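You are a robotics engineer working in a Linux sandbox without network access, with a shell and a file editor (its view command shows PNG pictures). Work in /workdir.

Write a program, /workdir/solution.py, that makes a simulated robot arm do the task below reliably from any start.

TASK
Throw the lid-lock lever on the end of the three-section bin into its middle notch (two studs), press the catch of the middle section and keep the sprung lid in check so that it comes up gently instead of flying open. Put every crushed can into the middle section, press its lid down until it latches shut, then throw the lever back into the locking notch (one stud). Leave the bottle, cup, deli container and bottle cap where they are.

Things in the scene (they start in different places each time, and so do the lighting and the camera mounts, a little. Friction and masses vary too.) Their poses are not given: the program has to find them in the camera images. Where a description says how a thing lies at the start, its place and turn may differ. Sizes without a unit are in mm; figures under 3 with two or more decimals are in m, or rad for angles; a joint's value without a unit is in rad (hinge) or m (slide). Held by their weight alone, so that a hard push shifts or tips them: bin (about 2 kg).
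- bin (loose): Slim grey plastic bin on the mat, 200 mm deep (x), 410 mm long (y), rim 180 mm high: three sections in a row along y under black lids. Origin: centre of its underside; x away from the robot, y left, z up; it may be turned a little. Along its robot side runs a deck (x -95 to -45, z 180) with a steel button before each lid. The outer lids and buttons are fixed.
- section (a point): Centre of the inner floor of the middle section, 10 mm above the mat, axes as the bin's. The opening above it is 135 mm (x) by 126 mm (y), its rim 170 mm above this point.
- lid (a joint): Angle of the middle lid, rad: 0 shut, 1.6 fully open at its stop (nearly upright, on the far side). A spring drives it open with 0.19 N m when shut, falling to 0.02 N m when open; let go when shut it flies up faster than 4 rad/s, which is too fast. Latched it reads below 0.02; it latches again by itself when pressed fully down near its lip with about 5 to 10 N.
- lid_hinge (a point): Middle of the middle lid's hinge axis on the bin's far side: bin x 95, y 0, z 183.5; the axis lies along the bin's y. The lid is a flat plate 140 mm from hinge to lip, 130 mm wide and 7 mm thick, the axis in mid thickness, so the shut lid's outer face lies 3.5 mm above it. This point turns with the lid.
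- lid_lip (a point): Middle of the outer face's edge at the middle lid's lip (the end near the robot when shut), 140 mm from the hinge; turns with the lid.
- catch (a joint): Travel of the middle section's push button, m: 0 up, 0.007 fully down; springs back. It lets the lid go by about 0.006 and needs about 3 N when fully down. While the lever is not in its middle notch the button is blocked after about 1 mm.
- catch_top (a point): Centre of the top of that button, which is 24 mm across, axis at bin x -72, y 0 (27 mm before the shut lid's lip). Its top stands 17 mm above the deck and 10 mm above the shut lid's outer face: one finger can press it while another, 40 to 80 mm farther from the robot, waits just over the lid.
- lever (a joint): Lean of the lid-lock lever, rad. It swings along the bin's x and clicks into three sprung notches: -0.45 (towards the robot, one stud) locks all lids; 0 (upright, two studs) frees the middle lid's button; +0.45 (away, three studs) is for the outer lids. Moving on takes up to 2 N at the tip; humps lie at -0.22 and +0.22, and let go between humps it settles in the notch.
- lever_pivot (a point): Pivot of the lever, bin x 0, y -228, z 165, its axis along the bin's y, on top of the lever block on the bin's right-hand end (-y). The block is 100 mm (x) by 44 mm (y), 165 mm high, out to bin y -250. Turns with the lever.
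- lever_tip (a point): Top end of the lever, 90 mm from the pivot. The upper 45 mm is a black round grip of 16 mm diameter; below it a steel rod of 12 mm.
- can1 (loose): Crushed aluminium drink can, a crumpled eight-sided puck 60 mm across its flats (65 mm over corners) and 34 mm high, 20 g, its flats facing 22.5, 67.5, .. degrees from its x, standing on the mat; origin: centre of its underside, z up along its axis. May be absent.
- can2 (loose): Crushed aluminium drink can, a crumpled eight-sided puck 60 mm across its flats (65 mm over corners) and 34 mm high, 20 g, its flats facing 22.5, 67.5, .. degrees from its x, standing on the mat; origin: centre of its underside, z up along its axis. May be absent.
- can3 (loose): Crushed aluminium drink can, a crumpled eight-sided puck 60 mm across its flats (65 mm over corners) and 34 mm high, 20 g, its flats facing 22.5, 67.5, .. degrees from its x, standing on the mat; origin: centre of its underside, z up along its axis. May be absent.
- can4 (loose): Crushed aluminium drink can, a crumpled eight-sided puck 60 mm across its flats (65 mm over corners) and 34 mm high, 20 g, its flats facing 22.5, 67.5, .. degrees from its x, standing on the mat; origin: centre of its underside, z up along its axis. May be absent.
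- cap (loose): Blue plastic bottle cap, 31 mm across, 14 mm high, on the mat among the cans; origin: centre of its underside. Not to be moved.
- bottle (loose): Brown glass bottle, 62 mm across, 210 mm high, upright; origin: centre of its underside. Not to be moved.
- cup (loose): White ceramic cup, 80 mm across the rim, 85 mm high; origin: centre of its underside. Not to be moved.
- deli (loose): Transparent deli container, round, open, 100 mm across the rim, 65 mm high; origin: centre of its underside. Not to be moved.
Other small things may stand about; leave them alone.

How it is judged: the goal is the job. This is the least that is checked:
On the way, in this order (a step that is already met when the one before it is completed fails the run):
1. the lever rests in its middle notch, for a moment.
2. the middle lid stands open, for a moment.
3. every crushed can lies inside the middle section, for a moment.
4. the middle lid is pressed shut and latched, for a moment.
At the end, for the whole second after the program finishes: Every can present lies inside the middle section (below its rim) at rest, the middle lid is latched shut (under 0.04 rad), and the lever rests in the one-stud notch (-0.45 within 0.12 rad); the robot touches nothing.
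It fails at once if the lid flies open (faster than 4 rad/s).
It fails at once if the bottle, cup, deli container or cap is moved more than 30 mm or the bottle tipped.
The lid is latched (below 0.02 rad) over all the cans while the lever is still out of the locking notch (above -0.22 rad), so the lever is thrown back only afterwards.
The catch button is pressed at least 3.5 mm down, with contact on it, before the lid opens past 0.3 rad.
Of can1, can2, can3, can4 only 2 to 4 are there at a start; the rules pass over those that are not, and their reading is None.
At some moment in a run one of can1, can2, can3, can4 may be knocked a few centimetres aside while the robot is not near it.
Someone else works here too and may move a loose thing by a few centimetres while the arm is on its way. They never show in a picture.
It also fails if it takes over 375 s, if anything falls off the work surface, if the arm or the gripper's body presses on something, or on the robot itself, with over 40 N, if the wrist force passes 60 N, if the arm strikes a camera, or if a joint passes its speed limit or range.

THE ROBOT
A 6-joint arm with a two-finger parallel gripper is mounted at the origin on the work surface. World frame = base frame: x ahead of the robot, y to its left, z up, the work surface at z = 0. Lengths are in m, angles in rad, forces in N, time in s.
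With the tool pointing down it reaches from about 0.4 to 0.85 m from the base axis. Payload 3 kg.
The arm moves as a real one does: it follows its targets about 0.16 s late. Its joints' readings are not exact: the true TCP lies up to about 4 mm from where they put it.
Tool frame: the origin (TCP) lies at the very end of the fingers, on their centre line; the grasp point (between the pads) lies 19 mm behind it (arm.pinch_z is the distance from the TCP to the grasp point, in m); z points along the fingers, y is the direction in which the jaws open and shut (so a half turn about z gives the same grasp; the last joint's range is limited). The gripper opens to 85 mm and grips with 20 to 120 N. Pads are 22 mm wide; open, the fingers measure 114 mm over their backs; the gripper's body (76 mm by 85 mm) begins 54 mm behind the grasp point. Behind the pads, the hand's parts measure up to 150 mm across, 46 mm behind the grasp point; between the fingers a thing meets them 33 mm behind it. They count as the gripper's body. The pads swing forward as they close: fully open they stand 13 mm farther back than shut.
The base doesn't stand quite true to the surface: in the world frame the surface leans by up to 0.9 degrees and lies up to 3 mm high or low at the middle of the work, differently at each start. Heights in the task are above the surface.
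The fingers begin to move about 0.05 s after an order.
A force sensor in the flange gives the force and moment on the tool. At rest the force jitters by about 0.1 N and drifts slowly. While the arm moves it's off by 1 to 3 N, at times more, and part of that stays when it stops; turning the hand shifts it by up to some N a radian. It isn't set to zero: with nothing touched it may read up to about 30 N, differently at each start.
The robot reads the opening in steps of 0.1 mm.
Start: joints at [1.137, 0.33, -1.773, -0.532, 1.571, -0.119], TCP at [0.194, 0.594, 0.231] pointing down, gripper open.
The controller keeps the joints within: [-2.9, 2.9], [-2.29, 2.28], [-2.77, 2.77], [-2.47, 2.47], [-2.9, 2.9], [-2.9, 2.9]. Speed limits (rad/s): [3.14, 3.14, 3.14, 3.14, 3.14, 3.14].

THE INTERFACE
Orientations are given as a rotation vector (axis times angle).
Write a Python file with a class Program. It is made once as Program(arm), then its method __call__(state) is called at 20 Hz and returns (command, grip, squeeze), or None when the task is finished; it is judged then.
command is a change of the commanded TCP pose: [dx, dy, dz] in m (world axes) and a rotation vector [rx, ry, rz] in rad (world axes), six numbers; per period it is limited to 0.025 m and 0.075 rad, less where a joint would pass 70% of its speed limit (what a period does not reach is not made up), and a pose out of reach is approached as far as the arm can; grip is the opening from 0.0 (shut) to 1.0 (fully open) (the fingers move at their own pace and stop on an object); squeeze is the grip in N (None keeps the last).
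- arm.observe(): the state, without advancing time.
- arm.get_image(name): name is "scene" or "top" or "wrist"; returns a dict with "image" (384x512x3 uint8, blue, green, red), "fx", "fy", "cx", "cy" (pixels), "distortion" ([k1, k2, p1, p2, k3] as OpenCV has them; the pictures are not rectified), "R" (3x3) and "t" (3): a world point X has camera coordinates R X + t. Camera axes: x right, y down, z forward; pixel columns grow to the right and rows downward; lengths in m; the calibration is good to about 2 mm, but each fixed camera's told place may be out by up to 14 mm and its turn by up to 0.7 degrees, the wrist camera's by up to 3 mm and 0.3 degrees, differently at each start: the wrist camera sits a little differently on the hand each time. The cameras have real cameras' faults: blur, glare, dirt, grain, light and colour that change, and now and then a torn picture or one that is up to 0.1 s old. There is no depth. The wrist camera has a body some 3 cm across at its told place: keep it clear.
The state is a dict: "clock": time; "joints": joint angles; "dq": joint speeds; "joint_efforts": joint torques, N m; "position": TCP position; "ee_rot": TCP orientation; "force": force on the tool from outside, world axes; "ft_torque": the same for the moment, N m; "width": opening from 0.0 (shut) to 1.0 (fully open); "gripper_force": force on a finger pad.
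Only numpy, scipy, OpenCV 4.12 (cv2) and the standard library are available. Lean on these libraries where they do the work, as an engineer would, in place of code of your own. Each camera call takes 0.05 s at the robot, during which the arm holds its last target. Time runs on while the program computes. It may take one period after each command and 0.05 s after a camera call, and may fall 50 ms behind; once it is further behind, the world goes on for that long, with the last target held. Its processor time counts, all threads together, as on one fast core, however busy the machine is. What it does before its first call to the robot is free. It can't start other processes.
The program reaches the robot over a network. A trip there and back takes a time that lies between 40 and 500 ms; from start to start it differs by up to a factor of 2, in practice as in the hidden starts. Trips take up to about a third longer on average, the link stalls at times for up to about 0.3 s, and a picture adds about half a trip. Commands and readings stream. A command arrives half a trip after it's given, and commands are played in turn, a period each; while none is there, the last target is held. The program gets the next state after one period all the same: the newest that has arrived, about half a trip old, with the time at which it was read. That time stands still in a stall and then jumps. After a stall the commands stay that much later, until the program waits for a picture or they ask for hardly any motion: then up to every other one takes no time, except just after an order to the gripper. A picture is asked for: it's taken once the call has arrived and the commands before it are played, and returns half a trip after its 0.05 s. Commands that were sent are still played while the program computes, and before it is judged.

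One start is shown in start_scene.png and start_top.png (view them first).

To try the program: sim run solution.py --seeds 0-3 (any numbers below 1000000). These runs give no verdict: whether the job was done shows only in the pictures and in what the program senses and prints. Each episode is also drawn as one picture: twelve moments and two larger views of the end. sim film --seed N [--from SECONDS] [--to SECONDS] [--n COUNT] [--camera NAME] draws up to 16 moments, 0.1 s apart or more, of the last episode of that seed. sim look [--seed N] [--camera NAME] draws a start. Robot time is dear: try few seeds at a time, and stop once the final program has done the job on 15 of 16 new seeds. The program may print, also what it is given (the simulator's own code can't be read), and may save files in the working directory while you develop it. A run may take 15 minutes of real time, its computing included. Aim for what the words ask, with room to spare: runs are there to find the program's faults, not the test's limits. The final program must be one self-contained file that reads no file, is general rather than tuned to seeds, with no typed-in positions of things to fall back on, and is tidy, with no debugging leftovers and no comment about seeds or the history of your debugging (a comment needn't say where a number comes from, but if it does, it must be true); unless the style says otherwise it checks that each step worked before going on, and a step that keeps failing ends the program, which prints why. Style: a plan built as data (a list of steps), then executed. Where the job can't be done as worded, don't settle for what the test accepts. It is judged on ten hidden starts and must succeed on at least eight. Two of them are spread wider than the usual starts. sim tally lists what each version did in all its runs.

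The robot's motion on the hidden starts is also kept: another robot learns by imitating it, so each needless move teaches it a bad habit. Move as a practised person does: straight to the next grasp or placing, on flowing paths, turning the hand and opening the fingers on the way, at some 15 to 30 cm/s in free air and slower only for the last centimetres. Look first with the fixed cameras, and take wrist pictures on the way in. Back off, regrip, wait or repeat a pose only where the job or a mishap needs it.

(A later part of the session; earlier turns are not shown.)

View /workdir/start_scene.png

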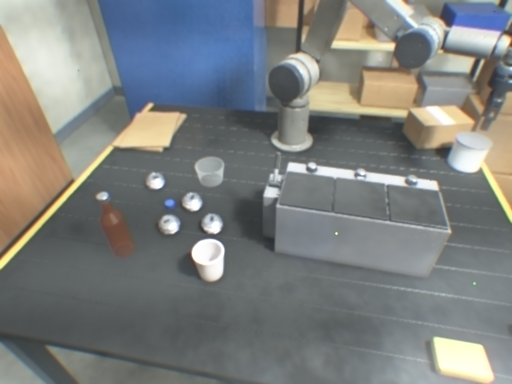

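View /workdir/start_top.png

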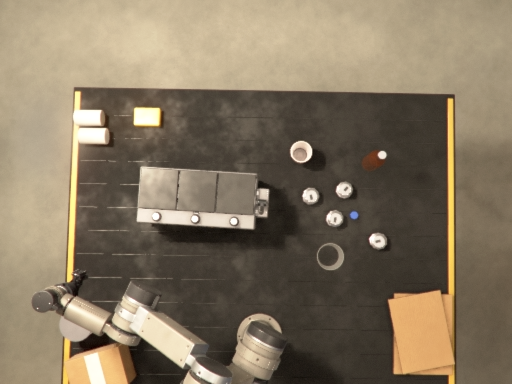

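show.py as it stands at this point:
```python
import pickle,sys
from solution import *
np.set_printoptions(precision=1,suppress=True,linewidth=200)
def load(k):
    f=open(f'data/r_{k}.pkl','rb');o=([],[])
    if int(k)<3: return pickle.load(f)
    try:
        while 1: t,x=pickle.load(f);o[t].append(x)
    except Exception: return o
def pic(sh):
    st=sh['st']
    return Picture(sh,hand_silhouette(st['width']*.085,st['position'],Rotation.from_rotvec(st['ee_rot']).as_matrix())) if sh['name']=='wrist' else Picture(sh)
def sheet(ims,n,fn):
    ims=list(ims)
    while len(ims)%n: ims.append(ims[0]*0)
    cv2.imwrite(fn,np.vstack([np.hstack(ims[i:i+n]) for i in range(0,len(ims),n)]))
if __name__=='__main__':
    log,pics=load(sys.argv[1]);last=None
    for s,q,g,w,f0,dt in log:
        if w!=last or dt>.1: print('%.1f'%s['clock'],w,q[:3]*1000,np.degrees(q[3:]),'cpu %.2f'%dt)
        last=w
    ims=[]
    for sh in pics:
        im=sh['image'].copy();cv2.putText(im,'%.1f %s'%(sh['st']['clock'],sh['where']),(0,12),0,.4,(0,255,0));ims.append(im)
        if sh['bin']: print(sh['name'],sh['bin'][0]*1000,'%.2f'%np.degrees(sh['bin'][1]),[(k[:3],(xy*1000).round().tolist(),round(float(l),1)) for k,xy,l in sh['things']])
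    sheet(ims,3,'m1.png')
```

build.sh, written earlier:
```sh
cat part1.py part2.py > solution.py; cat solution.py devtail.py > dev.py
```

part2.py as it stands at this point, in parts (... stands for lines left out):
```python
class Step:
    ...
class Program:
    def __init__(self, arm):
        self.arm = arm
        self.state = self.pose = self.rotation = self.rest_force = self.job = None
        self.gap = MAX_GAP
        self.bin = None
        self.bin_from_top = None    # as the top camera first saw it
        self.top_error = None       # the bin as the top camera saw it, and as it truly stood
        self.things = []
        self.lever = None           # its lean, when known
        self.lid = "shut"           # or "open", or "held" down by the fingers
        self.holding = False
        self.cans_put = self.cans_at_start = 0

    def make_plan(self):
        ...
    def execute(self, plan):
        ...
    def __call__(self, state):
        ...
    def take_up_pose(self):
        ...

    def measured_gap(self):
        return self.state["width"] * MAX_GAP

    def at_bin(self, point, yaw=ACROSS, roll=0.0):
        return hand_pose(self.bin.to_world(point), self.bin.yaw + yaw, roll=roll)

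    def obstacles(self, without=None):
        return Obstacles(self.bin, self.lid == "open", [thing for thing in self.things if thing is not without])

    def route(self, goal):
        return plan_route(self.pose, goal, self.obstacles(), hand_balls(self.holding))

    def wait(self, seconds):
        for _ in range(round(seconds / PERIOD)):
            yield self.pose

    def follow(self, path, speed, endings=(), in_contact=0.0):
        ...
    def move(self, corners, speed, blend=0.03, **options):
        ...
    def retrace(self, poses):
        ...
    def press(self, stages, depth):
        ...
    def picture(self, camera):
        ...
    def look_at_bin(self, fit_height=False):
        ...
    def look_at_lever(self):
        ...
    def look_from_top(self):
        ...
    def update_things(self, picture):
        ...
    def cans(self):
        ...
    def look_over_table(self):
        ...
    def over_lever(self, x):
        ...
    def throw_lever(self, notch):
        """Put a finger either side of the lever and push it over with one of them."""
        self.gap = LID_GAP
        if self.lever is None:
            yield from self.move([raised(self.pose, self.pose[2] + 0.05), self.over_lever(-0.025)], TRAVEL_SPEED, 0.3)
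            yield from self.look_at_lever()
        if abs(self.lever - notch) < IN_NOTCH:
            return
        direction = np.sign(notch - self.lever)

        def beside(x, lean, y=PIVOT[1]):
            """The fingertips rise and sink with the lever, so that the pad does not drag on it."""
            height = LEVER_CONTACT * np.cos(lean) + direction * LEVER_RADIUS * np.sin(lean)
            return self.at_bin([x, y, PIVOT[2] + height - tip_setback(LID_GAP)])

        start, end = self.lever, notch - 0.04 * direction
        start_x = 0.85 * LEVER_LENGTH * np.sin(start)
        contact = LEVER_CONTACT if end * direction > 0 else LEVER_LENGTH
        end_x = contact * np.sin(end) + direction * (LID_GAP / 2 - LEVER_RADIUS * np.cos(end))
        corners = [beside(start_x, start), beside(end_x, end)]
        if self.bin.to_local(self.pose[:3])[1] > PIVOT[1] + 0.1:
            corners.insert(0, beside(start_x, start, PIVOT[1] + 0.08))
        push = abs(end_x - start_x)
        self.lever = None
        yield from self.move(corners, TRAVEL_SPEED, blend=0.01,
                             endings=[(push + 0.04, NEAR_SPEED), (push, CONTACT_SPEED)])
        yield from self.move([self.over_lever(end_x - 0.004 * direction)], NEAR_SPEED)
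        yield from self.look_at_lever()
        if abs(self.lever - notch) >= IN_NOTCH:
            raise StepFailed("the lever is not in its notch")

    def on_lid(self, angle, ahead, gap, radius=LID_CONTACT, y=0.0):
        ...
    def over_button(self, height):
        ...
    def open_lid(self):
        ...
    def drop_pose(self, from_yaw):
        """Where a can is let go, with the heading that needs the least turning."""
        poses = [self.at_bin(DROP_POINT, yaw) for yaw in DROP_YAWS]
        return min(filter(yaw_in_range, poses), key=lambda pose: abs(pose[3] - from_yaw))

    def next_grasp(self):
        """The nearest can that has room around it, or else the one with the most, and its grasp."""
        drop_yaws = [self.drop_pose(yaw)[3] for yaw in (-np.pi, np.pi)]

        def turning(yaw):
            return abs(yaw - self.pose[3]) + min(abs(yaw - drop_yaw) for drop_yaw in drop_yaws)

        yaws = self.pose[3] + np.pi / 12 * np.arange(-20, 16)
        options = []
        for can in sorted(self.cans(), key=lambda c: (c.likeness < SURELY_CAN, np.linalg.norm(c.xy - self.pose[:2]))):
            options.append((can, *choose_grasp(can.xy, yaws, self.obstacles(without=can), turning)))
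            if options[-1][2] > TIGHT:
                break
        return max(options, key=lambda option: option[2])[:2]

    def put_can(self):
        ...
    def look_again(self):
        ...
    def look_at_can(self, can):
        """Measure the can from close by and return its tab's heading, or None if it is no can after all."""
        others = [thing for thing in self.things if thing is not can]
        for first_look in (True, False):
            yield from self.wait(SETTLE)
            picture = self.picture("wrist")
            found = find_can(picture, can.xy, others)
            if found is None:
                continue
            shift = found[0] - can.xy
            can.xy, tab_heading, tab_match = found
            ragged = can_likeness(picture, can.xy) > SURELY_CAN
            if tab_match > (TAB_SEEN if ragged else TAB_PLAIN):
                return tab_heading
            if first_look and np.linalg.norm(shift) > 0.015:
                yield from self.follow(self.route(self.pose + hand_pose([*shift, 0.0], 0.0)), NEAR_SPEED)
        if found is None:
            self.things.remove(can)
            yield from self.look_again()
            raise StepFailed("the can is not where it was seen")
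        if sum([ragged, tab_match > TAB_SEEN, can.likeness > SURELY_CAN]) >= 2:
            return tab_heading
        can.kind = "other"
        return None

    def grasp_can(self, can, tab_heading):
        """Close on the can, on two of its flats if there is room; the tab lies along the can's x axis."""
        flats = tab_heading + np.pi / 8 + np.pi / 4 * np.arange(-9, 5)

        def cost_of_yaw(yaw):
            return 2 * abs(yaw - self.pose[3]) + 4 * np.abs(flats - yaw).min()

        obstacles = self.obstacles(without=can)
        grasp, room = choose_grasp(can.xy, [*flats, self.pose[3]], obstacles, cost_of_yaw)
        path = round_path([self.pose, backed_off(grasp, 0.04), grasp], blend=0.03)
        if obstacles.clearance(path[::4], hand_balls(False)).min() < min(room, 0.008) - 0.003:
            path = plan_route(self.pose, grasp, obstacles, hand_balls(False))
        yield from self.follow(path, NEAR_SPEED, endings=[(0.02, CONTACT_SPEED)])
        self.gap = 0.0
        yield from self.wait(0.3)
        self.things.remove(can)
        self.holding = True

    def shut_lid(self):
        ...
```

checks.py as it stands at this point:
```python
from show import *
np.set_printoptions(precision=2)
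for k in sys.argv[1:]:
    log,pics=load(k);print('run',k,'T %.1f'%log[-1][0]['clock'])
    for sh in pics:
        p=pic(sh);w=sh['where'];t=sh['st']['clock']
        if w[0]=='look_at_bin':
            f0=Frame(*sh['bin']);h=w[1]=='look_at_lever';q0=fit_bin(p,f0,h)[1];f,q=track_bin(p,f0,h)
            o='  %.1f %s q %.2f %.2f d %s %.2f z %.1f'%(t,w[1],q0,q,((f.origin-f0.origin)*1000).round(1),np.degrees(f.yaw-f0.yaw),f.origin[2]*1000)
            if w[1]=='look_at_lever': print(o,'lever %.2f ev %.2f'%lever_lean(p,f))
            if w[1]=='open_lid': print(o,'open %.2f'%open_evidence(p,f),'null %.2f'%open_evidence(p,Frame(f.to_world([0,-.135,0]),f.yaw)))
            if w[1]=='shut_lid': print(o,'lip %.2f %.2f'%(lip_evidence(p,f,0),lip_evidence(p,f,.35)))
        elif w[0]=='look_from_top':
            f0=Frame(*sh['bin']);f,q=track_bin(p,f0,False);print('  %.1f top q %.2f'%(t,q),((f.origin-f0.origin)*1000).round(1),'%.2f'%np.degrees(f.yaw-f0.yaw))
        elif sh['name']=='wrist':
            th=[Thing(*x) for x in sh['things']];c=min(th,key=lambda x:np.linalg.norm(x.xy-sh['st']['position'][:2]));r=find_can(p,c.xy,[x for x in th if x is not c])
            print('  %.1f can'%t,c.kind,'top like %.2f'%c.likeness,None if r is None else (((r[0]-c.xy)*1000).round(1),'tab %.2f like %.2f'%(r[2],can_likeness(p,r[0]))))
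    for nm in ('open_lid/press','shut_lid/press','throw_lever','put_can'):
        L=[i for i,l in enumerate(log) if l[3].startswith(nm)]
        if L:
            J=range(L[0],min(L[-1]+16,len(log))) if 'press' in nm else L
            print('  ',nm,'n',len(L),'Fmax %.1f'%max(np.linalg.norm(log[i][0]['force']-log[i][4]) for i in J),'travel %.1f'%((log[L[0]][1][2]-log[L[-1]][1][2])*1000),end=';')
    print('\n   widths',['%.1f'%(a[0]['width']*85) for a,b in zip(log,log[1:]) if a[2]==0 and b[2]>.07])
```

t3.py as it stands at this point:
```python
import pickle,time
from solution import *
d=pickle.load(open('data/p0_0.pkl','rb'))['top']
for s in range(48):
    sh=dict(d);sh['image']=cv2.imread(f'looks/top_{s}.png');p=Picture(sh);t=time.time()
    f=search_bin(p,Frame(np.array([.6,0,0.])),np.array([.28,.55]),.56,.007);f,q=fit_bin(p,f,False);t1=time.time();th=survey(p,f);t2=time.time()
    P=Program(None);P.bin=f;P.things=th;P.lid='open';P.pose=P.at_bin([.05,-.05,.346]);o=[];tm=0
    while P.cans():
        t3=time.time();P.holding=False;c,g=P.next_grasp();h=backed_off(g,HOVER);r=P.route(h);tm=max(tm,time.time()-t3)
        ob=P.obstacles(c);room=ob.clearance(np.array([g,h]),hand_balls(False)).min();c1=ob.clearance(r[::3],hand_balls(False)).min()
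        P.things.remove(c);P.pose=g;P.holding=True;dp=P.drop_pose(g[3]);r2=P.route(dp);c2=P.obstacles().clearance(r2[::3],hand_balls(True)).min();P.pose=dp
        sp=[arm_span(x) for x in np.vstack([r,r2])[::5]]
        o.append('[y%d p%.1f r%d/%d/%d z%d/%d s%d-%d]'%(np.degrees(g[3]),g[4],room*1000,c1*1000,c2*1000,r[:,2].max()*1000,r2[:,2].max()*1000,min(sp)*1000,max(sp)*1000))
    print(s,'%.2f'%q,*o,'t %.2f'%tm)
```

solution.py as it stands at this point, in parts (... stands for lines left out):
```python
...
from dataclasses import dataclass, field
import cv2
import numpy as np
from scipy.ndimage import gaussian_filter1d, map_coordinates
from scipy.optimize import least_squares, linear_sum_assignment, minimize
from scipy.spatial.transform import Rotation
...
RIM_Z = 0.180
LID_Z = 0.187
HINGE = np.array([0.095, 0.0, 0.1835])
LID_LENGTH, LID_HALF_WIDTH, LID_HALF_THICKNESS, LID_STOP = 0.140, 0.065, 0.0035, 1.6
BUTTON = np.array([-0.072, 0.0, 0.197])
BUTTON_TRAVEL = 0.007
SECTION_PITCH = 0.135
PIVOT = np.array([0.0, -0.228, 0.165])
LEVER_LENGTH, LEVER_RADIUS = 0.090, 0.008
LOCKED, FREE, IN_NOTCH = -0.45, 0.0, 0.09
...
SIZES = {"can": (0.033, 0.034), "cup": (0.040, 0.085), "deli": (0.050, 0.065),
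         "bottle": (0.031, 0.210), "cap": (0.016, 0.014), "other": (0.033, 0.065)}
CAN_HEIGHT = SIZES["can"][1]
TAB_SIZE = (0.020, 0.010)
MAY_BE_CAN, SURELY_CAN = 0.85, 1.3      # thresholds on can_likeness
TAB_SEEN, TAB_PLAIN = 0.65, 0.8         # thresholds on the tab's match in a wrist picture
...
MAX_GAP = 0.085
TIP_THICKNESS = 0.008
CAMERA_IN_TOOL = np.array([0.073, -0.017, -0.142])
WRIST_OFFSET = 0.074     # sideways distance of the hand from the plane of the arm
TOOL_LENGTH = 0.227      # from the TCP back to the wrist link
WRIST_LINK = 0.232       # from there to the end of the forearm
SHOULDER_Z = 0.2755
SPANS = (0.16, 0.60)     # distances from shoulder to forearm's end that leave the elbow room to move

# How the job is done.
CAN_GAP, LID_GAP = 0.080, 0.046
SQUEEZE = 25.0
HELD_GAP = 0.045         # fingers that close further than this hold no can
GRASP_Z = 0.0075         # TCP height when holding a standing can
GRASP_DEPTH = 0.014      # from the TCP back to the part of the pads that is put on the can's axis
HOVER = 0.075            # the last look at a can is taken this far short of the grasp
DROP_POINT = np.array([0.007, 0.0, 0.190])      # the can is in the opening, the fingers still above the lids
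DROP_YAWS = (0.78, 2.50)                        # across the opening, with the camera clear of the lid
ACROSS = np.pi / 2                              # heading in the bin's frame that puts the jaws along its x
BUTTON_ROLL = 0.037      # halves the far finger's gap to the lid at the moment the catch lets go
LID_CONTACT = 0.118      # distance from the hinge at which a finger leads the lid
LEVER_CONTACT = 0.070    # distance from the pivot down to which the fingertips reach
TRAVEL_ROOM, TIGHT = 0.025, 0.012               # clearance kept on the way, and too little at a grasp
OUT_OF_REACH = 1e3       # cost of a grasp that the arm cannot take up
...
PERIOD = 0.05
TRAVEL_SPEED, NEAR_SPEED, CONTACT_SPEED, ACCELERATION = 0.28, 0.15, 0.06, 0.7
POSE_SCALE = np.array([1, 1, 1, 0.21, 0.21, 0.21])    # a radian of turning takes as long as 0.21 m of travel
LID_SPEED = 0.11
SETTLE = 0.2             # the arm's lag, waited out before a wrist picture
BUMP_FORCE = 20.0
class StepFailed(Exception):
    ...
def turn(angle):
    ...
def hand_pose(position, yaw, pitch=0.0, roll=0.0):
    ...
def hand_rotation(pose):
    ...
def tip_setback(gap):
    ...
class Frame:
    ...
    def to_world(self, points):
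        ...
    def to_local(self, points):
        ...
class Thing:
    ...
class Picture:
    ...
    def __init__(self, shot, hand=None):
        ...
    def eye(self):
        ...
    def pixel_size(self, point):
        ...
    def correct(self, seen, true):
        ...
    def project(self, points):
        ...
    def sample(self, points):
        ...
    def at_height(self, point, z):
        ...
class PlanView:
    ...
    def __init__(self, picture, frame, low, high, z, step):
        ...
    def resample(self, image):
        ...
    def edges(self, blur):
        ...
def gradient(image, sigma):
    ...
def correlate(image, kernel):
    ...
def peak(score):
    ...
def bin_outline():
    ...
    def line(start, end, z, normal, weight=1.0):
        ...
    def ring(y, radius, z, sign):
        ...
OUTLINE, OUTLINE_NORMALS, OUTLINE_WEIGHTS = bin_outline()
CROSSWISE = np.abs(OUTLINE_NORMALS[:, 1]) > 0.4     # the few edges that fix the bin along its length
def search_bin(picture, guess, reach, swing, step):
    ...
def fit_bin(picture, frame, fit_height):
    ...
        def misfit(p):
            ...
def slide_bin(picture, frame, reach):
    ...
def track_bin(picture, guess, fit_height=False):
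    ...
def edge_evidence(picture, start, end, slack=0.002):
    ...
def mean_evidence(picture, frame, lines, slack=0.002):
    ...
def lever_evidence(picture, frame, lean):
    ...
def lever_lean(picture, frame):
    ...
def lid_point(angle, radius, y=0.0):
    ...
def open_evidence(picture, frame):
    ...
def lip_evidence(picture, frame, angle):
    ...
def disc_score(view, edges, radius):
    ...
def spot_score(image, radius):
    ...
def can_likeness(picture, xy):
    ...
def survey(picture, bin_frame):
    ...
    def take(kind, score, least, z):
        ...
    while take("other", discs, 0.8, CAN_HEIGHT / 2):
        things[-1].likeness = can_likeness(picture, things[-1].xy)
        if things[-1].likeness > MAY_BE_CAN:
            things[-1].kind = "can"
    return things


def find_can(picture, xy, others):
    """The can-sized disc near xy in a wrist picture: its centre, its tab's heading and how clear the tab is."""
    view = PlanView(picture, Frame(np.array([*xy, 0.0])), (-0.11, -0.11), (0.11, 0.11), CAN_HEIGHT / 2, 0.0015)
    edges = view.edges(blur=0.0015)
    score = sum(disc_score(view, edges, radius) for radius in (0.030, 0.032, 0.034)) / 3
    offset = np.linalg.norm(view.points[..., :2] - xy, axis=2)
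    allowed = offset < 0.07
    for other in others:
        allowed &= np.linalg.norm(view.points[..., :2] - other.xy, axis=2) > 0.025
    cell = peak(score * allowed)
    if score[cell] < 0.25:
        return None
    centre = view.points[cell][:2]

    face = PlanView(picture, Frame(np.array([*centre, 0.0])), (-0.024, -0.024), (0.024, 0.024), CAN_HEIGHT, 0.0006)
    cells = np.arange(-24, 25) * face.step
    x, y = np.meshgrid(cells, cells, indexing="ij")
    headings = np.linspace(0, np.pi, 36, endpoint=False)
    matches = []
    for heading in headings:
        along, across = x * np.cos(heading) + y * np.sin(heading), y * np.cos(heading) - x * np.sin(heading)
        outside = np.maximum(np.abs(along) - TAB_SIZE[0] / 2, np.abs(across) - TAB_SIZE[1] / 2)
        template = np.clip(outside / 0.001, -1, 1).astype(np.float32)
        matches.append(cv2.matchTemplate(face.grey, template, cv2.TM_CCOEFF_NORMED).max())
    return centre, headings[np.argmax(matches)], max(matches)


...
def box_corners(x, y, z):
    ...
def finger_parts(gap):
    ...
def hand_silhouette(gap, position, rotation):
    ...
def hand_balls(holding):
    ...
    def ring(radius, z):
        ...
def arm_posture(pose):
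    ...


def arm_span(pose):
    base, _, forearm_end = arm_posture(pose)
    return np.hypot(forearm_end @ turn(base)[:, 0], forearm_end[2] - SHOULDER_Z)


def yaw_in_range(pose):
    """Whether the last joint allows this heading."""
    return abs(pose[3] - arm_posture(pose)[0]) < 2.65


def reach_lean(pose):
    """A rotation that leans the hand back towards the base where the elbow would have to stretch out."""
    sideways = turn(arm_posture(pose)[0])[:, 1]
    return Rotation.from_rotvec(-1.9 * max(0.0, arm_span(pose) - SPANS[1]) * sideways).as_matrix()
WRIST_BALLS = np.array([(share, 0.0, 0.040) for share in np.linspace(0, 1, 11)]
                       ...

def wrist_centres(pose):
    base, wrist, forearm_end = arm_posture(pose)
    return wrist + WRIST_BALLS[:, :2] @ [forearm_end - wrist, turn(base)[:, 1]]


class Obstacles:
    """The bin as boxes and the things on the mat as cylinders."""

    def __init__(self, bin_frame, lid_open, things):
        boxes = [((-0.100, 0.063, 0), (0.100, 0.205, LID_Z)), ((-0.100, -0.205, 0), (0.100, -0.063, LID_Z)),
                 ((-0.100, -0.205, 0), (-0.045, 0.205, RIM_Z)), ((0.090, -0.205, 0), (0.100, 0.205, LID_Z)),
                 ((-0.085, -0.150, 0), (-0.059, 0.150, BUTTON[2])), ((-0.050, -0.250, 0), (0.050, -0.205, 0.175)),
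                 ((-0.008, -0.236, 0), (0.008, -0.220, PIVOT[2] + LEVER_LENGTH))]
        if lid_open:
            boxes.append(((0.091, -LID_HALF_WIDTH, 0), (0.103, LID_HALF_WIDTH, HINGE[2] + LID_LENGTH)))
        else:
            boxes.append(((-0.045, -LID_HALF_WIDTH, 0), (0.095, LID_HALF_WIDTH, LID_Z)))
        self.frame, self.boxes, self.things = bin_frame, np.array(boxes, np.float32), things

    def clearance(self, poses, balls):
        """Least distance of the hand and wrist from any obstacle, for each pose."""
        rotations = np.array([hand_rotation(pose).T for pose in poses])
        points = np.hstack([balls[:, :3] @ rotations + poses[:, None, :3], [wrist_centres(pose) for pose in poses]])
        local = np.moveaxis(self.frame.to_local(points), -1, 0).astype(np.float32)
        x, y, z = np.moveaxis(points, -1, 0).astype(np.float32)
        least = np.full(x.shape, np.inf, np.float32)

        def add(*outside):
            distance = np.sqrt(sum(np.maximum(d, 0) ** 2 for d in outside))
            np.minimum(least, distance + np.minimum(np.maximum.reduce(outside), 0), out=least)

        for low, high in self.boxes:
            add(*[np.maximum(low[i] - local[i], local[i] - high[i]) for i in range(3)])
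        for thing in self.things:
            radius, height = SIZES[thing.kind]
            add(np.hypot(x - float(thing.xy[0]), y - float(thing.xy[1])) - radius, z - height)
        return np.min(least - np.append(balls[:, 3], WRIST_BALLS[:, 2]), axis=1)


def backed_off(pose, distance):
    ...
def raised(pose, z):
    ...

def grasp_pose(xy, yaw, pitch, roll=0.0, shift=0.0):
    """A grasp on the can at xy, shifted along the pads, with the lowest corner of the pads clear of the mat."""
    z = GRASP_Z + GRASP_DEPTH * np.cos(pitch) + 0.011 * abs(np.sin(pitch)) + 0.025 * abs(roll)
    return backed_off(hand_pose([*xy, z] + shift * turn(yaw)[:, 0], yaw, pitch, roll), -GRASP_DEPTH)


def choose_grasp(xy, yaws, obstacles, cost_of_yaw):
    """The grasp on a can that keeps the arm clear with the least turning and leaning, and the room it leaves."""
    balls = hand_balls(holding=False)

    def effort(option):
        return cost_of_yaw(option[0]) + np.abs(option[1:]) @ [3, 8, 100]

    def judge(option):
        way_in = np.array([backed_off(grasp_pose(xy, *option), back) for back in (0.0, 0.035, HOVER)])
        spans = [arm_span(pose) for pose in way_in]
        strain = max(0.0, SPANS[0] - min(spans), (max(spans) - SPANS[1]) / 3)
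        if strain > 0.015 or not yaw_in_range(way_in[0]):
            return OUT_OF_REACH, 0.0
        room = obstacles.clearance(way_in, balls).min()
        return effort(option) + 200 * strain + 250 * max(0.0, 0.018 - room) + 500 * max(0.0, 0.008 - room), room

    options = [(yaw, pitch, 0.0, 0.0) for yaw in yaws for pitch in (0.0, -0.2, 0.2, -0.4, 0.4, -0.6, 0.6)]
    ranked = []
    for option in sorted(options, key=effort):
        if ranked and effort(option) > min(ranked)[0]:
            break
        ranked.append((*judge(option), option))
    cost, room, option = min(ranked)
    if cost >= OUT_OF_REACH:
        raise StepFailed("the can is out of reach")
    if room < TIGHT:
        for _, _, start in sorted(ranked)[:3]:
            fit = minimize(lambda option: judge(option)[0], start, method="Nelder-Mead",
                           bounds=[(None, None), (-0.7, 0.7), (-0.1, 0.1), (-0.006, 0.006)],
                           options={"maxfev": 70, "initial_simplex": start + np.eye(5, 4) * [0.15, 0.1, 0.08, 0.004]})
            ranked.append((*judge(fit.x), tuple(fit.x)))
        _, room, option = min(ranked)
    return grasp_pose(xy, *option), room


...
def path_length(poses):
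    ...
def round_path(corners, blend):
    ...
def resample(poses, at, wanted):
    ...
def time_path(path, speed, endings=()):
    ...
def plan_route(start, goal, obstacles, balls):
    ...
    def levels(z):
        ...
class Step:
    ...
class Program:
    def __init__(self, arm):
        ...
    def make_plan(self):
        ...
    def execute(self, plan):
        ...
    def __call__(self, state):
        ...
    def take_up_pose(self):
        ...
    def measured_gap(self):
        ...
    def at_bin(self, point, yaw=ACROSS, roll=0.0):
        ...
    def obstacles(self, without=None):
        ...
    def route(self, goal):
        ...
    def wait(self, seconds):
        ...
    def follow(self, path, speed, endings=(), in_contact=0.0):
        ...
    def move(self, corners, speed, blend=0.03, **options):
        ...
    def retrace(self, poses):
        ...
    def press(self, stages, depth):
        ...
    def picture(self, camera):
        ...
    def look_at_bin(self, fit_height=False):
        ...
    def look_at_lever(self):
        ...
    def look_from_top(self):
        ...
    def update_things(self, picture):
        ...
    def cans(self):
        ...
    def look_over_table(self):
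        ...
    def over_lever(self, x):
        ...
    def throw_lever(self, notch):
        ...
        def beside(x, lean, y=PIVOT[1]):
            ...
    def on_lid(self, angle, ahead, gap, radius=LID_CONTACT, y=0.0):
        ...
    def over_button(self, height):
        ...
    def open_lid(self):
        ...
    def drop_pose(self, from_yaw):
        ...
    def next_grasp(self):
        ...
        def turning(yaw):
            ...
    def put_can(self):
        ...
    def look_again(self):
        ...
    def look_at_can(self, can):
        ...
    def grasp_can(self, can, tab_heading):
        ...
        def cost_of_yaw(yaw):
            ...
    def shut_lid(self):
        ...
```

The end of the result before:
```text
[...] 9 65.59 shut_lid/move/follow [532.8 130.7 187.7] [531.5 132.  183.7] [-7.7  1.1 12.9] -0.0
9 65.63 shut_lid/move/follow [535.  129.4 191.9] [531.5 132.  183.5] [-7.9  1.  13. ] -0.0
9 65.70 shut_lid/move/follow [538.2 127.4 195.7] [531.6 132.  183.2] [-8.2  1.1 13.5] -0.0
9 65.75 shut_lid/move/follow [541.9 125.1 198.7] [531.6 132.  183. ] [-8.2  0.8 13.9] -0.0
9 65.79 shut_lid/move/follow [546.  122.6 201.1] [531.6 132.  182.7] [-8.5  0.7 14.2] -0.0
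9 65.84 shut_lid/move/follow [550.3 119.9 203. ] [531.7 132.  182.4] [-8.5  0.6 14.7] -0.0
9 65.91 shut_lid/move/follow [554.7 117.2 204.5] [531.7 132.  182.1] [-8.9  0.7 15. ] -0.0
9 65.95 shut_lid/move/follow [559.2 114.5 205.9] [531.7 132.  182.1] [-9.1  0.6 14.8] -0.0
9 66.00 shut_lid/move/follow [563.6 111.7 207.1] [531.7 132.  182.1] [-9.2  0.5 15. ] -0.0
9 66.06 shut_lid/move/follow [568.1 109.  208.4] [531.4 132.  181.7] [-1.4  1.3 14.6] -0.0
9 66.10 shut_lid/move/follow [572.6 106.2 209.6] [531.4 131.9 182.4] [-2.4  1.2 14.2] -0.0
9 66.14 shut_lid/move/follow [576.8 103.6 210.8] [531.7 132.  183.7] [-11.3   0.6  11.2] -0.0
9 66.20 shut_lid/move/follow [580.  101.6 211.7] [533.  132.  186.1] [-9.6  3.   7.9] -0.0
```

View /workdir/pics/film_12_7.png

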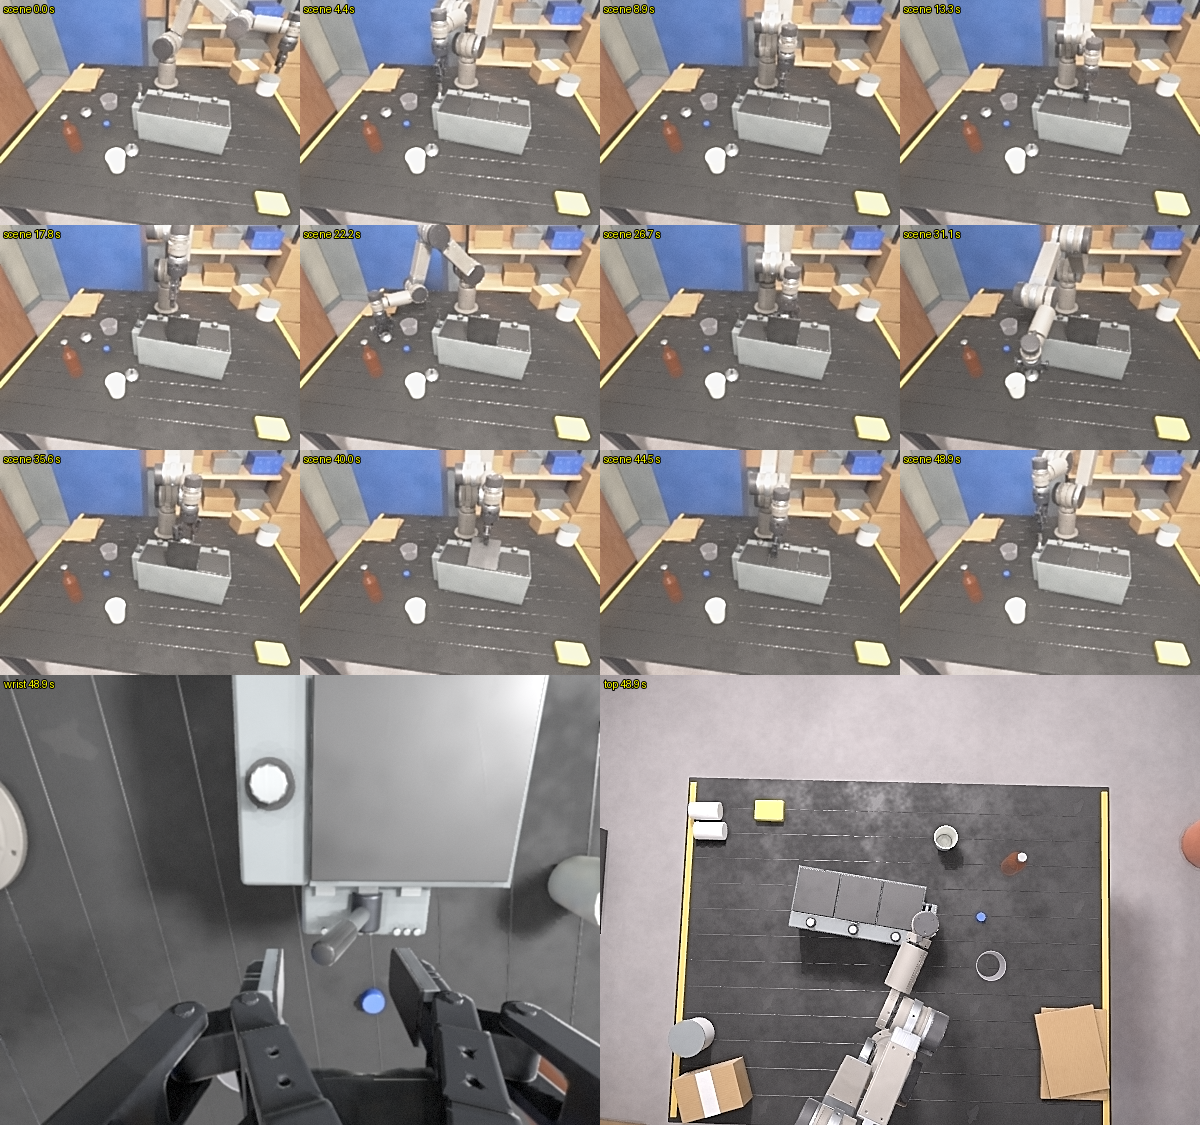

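```bash
cd /workdir; cat > t10.py <<'E'
from show import *
O,N=OUTLINE,OUTLINE_NORMALS
cls={'front':(abs(O[:,0]+.094)<1e-6)&(N[:,0]==1),'inner':OUTLINE_WEIGHTS<1,'far':O[:,0]>.099}
for k in (0,1,2,7,8,9):
    log,pics=load(k);p=pic(pics[0]);f,q=fit_bin(p,search_bin(p,Frame(np.array([.6,0,0.])),np.array([.28,.55]),.56,.007),False)
    off=np.linspace(-.01,.01,41);g,c=p.sample(f.to_world(O[:,None]+off[:,None]*N[:,None]));s=gaussian_filter1d(g,3,axis=1,order=1,mode='nearest');w=off[s.argmax(1)]*1000
    o={n:np.median(w[m]*N[m,0]).round(1) for n,m in cls.items()}
    b=[]
    for y in (-.135,0,.135):
        v=PlanView(p,f,(-.102,y-.03),(-.042,y+.03),.192,.001);sc=-disc_score(v,v.edges(.001),.018)+disc_score(v,v.edges(.001),.011);b.append((f.to_local(v.points[peak(sc)])[:2]-[-.072,y])*1000)
    th=survey(p,f);sh=pics[1];pw=pic(sh);fw,_=track_bin(pw,Frame(*sh['bin']),True);d=[]
    for t in th:
        if t.kind in('can','other'):
            xy=fw.to_world(f.to_local([*t.xy,0]))[:2];g,c=pw.sample(np.array([[*(xy+[a,b2]),.017] for a in(-.03,.03) for b2 in(-.03,.03)]))
            if c.all(): r=find_can(pw,xy,[]);d.append(None if r is None else (t.kind,(r[0]-xy)*1000))
    print(k,o,np.mean(b,0),d)
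E
python3 t10.py
```

```text
0 {'front': np.float64(-1.0), 'inner': np.float64(1.0), 'far': np.float64(2.0)} [0. 0.] [('other', array([-0.5, -3.5]))]
1 {'front': np.float64(-2.5), 'inner': np.float64(1.5), 'far': np.float64(1.0)} [ 1. -1.] [('can', array([ 2.5, -3.5]))]
2 {'front': np.float64(-1.0), 'inner': np.float64(0.5), 'far': np.float64(1.5)} [0.  0.3] [('other', array([-3.5, -0.5]))]
7 {'front': np.float64(-1.0), 'inner': np.float64(0.5), 'far': np.float64(1.0)} [1. 0.] [('can', array([ 1. , -0.5]))]
8 {'front': np.float64(-0.5), 'inner': np.float64(0.5), 'far': np.float64(1.0)} [0. 0.] [('can', array([ 1., -2.]))]
9 {'front': np.float64(-0.5), 'inner': np.float64(0.5), 'far': np.float64(1.0)} [0. 0.] [('can', array([-3.5, -0.5])), ('other', array([1. , 2.5])), ('can', array([ 1. , -0.5]))]
```

```bash
cd /workdir; python3 - <<'E'
s=open('part1.py').read()
def rep(a,b):
    global s
    assert a in s,a
    s=s.replace(a,b)
rep('''def yaw_in_range(pose):
    """Whether the last joint allows this heading."""
    return abs(pose[3] - arm_posture(pose)[0]) < 2.65
''','''def wrist_twist(pose):
    """How far the last joint is from the middle of its range."""
    base, wrist, forearm_end = arm_posture(pose)
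    twist = np.arccos(np.clip(hand_rotation(pose)[:, 0] @ (wrist - forearm_end) / WRIST_LINK, -1, 1))
    return twist if abs(pose[3] - base) < np.pi else 2 * np.pi - twist
''')
rep("def choose_grasp(xy, yaws, obstacles, cost_of_yaw):","def choose_grasp(xy, yaws, obstacles, cost_of_yaw, most_twist):")
rep("not yaw_in_range(way_in[0])","wrist_twist(way_in[0]) > most_twist")
rep("SPANS = (0.16","MOST_TWIST = 2.8         # of the last joint\nSPANS = (0.16")
rep("SQUEEZE = 25.0","SQUEEZE = 20.0")
rep('''def find_can(picture, xy, others):''','''def find_can(picture, xy, taken):''')
rep('''    for other in others:
        allowed &= np.linalg.norm(view.points[..., :2] - other.xy, axis=2) > 0.025''','''    for other in taken:
        allowed &= np.linalg.norm(view.points[..., :2] - other, axis=2) > 0.025''')
rep('''The can-sized disc near xy in a wrist picture: its centre, its tab's heading and how clear the tab is.''','''The can-sized disc near xy but not at a taken place: its centre, its tab's heading and the tab's match.''')
rep('''    def __init__(self, bin_frame, lid_open, things):''','''    def __init__(self, bin_frame, lid_open, things, offset):''')
rep('''"""The bin as boxes and the things on the mat as cylinders."""''','''"""The bin as boxes and the things on the mat as cylinders, all displaced by a level offset."""''')
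rep("np.array(boxes, np.float32), things\n","np.array(boxes, np.float32), things\n        self.offset = np.append(offset, 0.0)\n")
rep("        local = np.moveaxis(self.frame","        points -= self.offset\n        local = np.moveaxis(self.frame")
open('part1.py','w').write(s)
s=open('part2.py').read()
rep("        self.things = []\n","        self.things = []\n        self.offset = np.zeros(2)   # from where things are seen from above to where the hand finds them\n")
rep('''    def obstacles(self, without=None):
        return Obstacles(self.bin, self.lid == "open", [thing for thing in self.things if thing is not without])

    def route(self, goal):
        return plan_route(self.pose, goal, self.obstacles(), hand_balls(self.holding))
''','''    def around(self, can):
        """The obstacles that the hand meets at this can."""
        return Obstacles(self.bin, [thing for thing in self.things if thing is not can], self.offset)

    def route(self, goal):
        return plan_route(self.pose, goal, Obstacles(self.bin, self.things), hand_balls(self.holding))
''')
rep("return min(filter(yaw_in_range, poses), key=","poses = [pose for pose in poses if wrist_twist(pose) < MOST_TWIST]\n        return min(poses, key=")
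rep("choose_grasp(can.xy, yaws, self.obstacles(without=can), turning)))","choose_grasp(can.xy + self.offset, yaws, self.around(can), turning,\n                                               MOST_TWIST - np.pi / 8)))")
rep('''        obstacles = self.obstacles(without=can)
        grasp, room = choose_grasp(can.xy, [*flats, self.pose[3]], obstacles, cost_of_yaw)''','''        obstacles = self.around(can)
        grasp, room = choose_grasp(can.xy + self.offset, [*flats, self.pose[3]], obstacles, cost_of_yaw, MOST_TWIST)''')
rep("return 2 * abs(yaw - self.pose[3]) +","return 3 * abs(yaw - self.pose[3]) +")
rep('''        others = [thing for thing in self.things if thing is not can]
        for first''','''        for first''')
rep('''            found = find_can(picture, can.xy, others)''','''            taken = [thing.xy + self.offset for thing in self.things if thing is not can]
            found = find_can(picture, can.xy + self.offset, taken)''')
rep('''            shift = found[0] - can.xy
            can.xy, tab_heading, tab_match = found
            ragged = can_likeness(picture, can.xy) > SURELY_CAN
''','''            centre, tab_heading, tab_match = found
            shift = centre - can.xy - self.offset
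            was_moved = np.linalg.norm(shift) > 0.014
            if was_moved:
                can.xy = can.xy + shift
            else:
                self.offset = self.offset + shift
            ragged = can_likeness(picture, centre) > SURELY_CAN
''')
rep("if first_look and np.linalg.norm(shift) > 0.015:","if first_look and was_moved:")
rep('''            """The fingertips rise and sink with the lever, so that the pad does not drag on it."""
            height = LEVER_CONTACT * np.cos(lean) + direction * LEVER_RADIUS * np.sin(lean)
''','''            """The fingertips rise at least as fast as the lever's tip does, so that the pad does not jam on it."""
            height = LEVER_CONTACT * np.cos(lean) + direction * 2 * LEVER_RADIUS * np.sin(lean)
''')
rep("corners = [beside(start_x, start), beside(end_x, end)]","corners = [beside(start_x, start), beside(0.4 * start_x + 0.6 * end_x, end), beside(end_x, end)]")
open('part2.py','w').write(s)
s=open('part1.py').read()
rep("def __init__(self, bin_frame, lid_open, things, offset):","def __init__(self, bin_frame, things, offset=(0.0, 0.0)):")
a=s.index("        boxes = [((-0.100, 0.063");b=s.index("        self.offset = np.append")
s=s[:a]+"        self.frame, self.things = bin_frame, things\n"+s[b:]
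rep("for low, high in self.boxes:","for low, high in self.BOXES:")
rep('''displaced by a level offset."""
''','''displaced by a level offset."""

    BOXES = np.array([
        ((-0.100, 0.063, 0), (0.100, 0.205, LID_Z)),                                        # left section
        ((-0.100, -0.205, 0), (0.100, -0.063, LID_Z)),                                      # right section
        ((-0.100, -0.205, 0), (-0.045, 0.205, RIM_Z)),                                      # deck
        ((-0.085, -0.150, 0), (-0.059, 0.150, BUTTON[2])),                                  # buttons
        ((0.090, -LID_HALF_WIDTH, 0), (0.103, LID_HALF_WIDTH, HINGE[2] + LID_LENGTH)),      # far wall and open lid
        ((-0.050, -0.250, 0), (0.050, -0.205, 0.175)),                                      # lever block
        ((-0.008, -0.236, 0), (0.008, -0.220, PIVOT[2] + LEVER_LENGTH)),                    # upright lever
    ], np.float32)
''')
open('part1.py','w').write(s)
s=open('checks.py').read()
rep("[x for x in th if x is not c]","[x.xy for x in th if x is not c]")
open('checks.py','w').write(s)
E
sh build.sh; sed -i 's/P.obstacles(c)/P.around(c)/; s/P.obstacles()/P.around(None)/' t3.py; python3 t3.py | tail -3; sim run dev.py --seeds 100-103; python3 checks.py 10 11 12 13
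```

```text
45 0.81 [y66 p0.0 r34/33/16 z352/314 s361-469] [y20 p0.0 r22/16/17 z303/310 s293-393] t 0.07
46 0.92 [y78 p0.0 r31/33/17 z351/311 s411-519] [y48 p0.0 r61/16/17 z302/337 s410-514] t 0.08
47 0.76 [y84 p0.0 r23/27/17 z350/337 s440-530] [y38 p0.0 r36/16/17 z282/312 s353-458] [y23 p0.0 r16/16/16 z308/313 s439-494] [y38 p0.0 r17/16/16 z309/314 s432-496] t 0.13
seed 100: ran (59.89 s, 1.54 s of it while the program computed)
  peaks (forces smoothed over 0.04 s; joint_speed as a share of its limit): {'wrist_N': 17.91, 'joint_speed': 0.34}; upsets: ['can4 knocked at 7.3 s']
  printed:
    log 12
    3 cans are in, the lid is latched and the lever is in its locking notch.
seed 101: ran (52.51 s, 1.48 s of it while the program computed)
  peaks (forces smoothed over 0.04 s; joint_speed as a share of its limit): {'wrist_N': 17.13, 'joint_speed': 0.35}; upsets: ['can3 knocked at 28.8 s']
  printed:
    log 11
    2 cans are in, the lid is latched and the lever is in its locking notch.
seed 102: ran (67.71 s, 1.71 s of it while the program computed)
  peaks (forces smoothed over 0.04 s; joint_speed as a share of its limit): {'wrist_N': 16.3, 'joint_speed': 0.35}; upsets: ['can3 knocked at 9.7 s', 'can1 was moved 26 mm at 38.7 s']
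  printed:
    log 10
    Trying again to throw the lever into the middle notch: the wrist camera does not make out the lever
    4 cans are in, the lid is latched and the lever is in its locking notch.
seed 103: ran (61.97 s, 1.24 s of it while the program computed)
  peaks (forces smoothed over 0.04 s; joint_speed as a share of its limit): {'wrist_N': 22.88, 'joint_speed': 0.35}; upsets: ['can1 was moved 18 mm at 20.5 s', 'can2 knocked at 21.0 s']
  printed:
    log 13
    3 cans are in, the lid is latched and the lever is in its locking notch.
seed 100 drawn, picture: /workdir/pics/film_17_100.png
seed 101 drawn, picture: /workdir/pics/film_17_101.png
seed 102 drawn, picture: /workdir/pics/film_17_102.png
seed 103 drawn, picture: /workdir/pics/film_17_103.png
4 run
run 10 T 65.8
  4.1 look_at_lever q 0.50 0.94 d [-15.6 -11.4  -3.1] 0.53 z -3.1 lever -0.45 ev 0.70
  7.1 look_at_lever q 0.99 0.99 d [ 0.  -0.5 -0.4] -0.06 z -3.5 lever 0.00 ev 0.39
  7.8 look_at_lever q 0.99 0.99 d [-0.1  0.  -0.2] 0.05 z -3.7 lever 0.00 ev 0.39
  9.3 look_at_lever q 0.99 0.99 d [-0.5  0.7  0.7] 0.10 z -3.0 lever 0.00 ev 0.51
  11.5 open_lid q 0.97 0.97 d [3.3 0.7 0. ] 0.01 z -3.0 open 0.27 null 0.18
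  17.5 open_lid q 0.89 0.89 d [ 0.2 -1.9 -0. ] -0.32 z -3.0 open 0.58 null 0.28
  17.9 top q 0.74 [13.1 12.9  0. ] -0.17
  20.9 can can top like 2.10 (array([-2. , -0.5]), 'tab 0.84 like 2.71')
  26.1 top q 0.73 [12.9 12.1  0. ] -0.29
  29.9 can can top like 2.27 (array([-3.5, -2. ]), 'tab 0.84 like 2.51')
  35.4 top q 0.73 [13.  12.3  0. ] -0.31
  39.6 can can top like 2.18 (array([-2.,  1.]), 'tab 0.77 like 3.07')
  45.5 top q 0.76 [12.9 12.6  0. ] -0.30
  49.7 can can top like 1.23 (array([-8. ,  5.5]), 'tab 0.78 like 2.44')
  55.6 top q 0.75 [13.  12.1  0. ] -0.30
  62.8 shut_lid q 0.92 0.92 d [0.4 0.5 0. ] 0.28 z -3.0 lip 0.59 0.23
  66.2 look_at_lever q 0.96 0.96 d [-4.   0.8  0.2] -0.02 z -2.8 lever -0.45 ev 0.60
   open_lid/press n 39 Fmax 15.8 travel 5.3;   shut_lid/press n 27 Fmax 16.2 travel 9.7;   throw_lever n 193 Fmax 5.1 travel -50.9;   put_can n 672 Fmax 13.1 travel 155.8;
   widths ['59.5', '59.3', '62.7', '59.3']
run 11 T 50.5
  4.5 look_at_lever q 0.94 0.94 d [-2.5  5.1 -1.1] 0.57 z -1.1 lever -0.47 ev 0.83
  7.6 look_at_lever q 1.00 1.00 d [ 0.6 -0.5 -1. ] -0.04 z -2.0 lever -0.02 ev 0.73
  10.0 open_lid q 0.95 0.95 d [ 2.6  2.7 -0. ] 0.10 z -2.0 open 0.41 null 0.38
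  18.0 open_lid q 0.67 0.67 d [ 0.5 -2.6 -0. ] -0.20 z -2.0 open 0.65 null 0.37
  18.6 top q 0.61 [-0.8 -4.1  0. ] -0.33
  22.1 can can top like 3.15 (array([-9.5, -0.5]), 'tab 0.69 like 3.28')
  28.0 top q 0.60 [-1.  -4.8  0. ] -0.45
  32.5 can can top like 1.64 (array([-11. ,  -3.5]), 'tab 0.07 like 3.23')
  33.4 can can top like 1.64 (array([-11. ,  -3.5]), 'tab 0.08 like 1.96')
  39.4 top q 0.58 [-1.  -4.7  0. ] -0.45
  47.5 shut_lid q 0.86 0.86 d [ 1.  1. -0.] 0.13 z -2.0 lip 0.61 0.32
  51.0 look_at_lever q 0.94 0.94 d [-5.2 -0.1  1.2] 0.14 z -0.9 lever -0.47 ev 0.82
   open_lid/press n 76 Fmax 13.9 travel 12.0;   shut_lid/press n 43 Fmax 19.3 travel 15.2;   throw_lever n 167 Fmax 3.8 travel -51.9;   put_can n 355 Fmax 19.6 travel 155.8;
   widths ['60.2', '59.9']
run 12 T 57.9
  4.6 look_at_lever q 0.29 0.94 d [ 7.3 19.9 -0.5] 0.05 z -0.5 lever -0.42 ev 0.71
  7.6 look_at_lever q 0.94 0.94 d [ 0.1 -0.1 -0.3] 0.17 z -0.8 lever 0.00 ev 0.80
  9.8 open_lid q 0.84 0.84 d [2.1 1.6 0. ] 0.67 z -0.8 open 0.35 null 0.44
  16.6 open_lid q 0.89 0.89 d [-0.2 -1.9 -0. ] -0.66 z -0.8 open 0.85 null 0.31
  17.0 top q 0.64 [ -9.4 -19.6   0. ] -0.25
  20.2 can can top like 1.33 (array([-14. ,  -6.5]), 'tab 0.28 like 2.84')
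  22.5 can can top like 1.33 (array([ 1. , -0.5]), 'tab 0.24 like 2.87')
  28.1 top q 0.75 [ -9.3 -19.9   0. ] -0.28
  31.6 can can top like 2.08 (array([-3.5,  2.5]), 'tab 0.90 like 2.76')
  36.8 top q 0.71 [ -9.5 -20.    0. ] -0.37
  41.2 can can top like 3.04 (array([-3.5,  1. ]), 'tab 0.86 like 1.82')
  47.2 top q 0.70 [ -9.3 -20.    0. ] -0.30
  55.0 shut_lid q 0.89 0.89 d [ 0.3  0.3 -0. ] 0.10 z -0.8 lip 0.80 0.23
  58.4 look_at_lever q 0.96 0.96 d [-2.3 -0.   0.4] -0.25 z -0.4 lever -0.42 ev 0.76
   open_lid/press n 53 Fmax 16.5 travel 8.6;   shut_lid/press n 38 Fmax 17.6 travel 13.7;   throw_lever n 174 Fmax 5.6 travel -53.1;   put_can n 519 Fmax 21.6 travel 155.8;
   widths ['59.3', '59.3', '59.4']
run 13 T 59.9
  4.0 look_at_lever q 0.11 0.98 d [  1.2 -27.4  -1.6] 0.20 z -1.6 lever -0.45 ev 0.74
  7.2 look_at_lever q 0.98 0.98 d [ 0.1 -0.6 -0.7] -0.01 z -2.4 lever -0.02 ev 0.77
  9.5 open_lid q 0.91 0.91 d [1.9 2.1 0. ] 0.18 z -2.4 open 0.51 null 0.63
  17.2 open_lid q 0.86 0.86 d [ 0.3 -2.  -0. ] -0.25 z -2.4 open 0.76 null 0.31
  17.7 top q 0.64 [-3.5 28.8  0. ] 0.08
  21.3 can can top like 2.49 (array([-2. , -6.5]), 'tab 0.93 like 1.64')
  27.2 top q 0.71 [-3.9 28.8  0. ] -0.02
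  31.6 can can top like 1.81 (array([-2., -5.]), 'tab 0.95 like 2.60')
  37.8 top q 0.72 [-3.9 28.8  0. ] -0.01
  42.5 can can top like 1.89 (array([-5. , -6.5]), 'tab 0.95 like 2.31')
  48.8 top q 0.72 [-3.9 28.8  0. ] -0.03
  57.0 shut_lid q 0.86 0.86 d [ 0.7  0.9 -0. ] 0.19 z -2.4 lip 0.82 0.27
  60.4 look_at_lever q 0.96 0.96 d [-3.2 -0.6  0.8] -0.25 z -1.6 lever -0.45 ev 0.72
   open_lid/press n 69 Fmax 14.3 travel 9.4;   shut_lid/press n 43 Fmax 18.4 travel 13.5;   throw_lever n 161 Fmax 5.6 travel -51.6;   put_can n 537 Fmax 24.5 travel 155.8;
   widths ['59.3', '59.5', '62.5']
```

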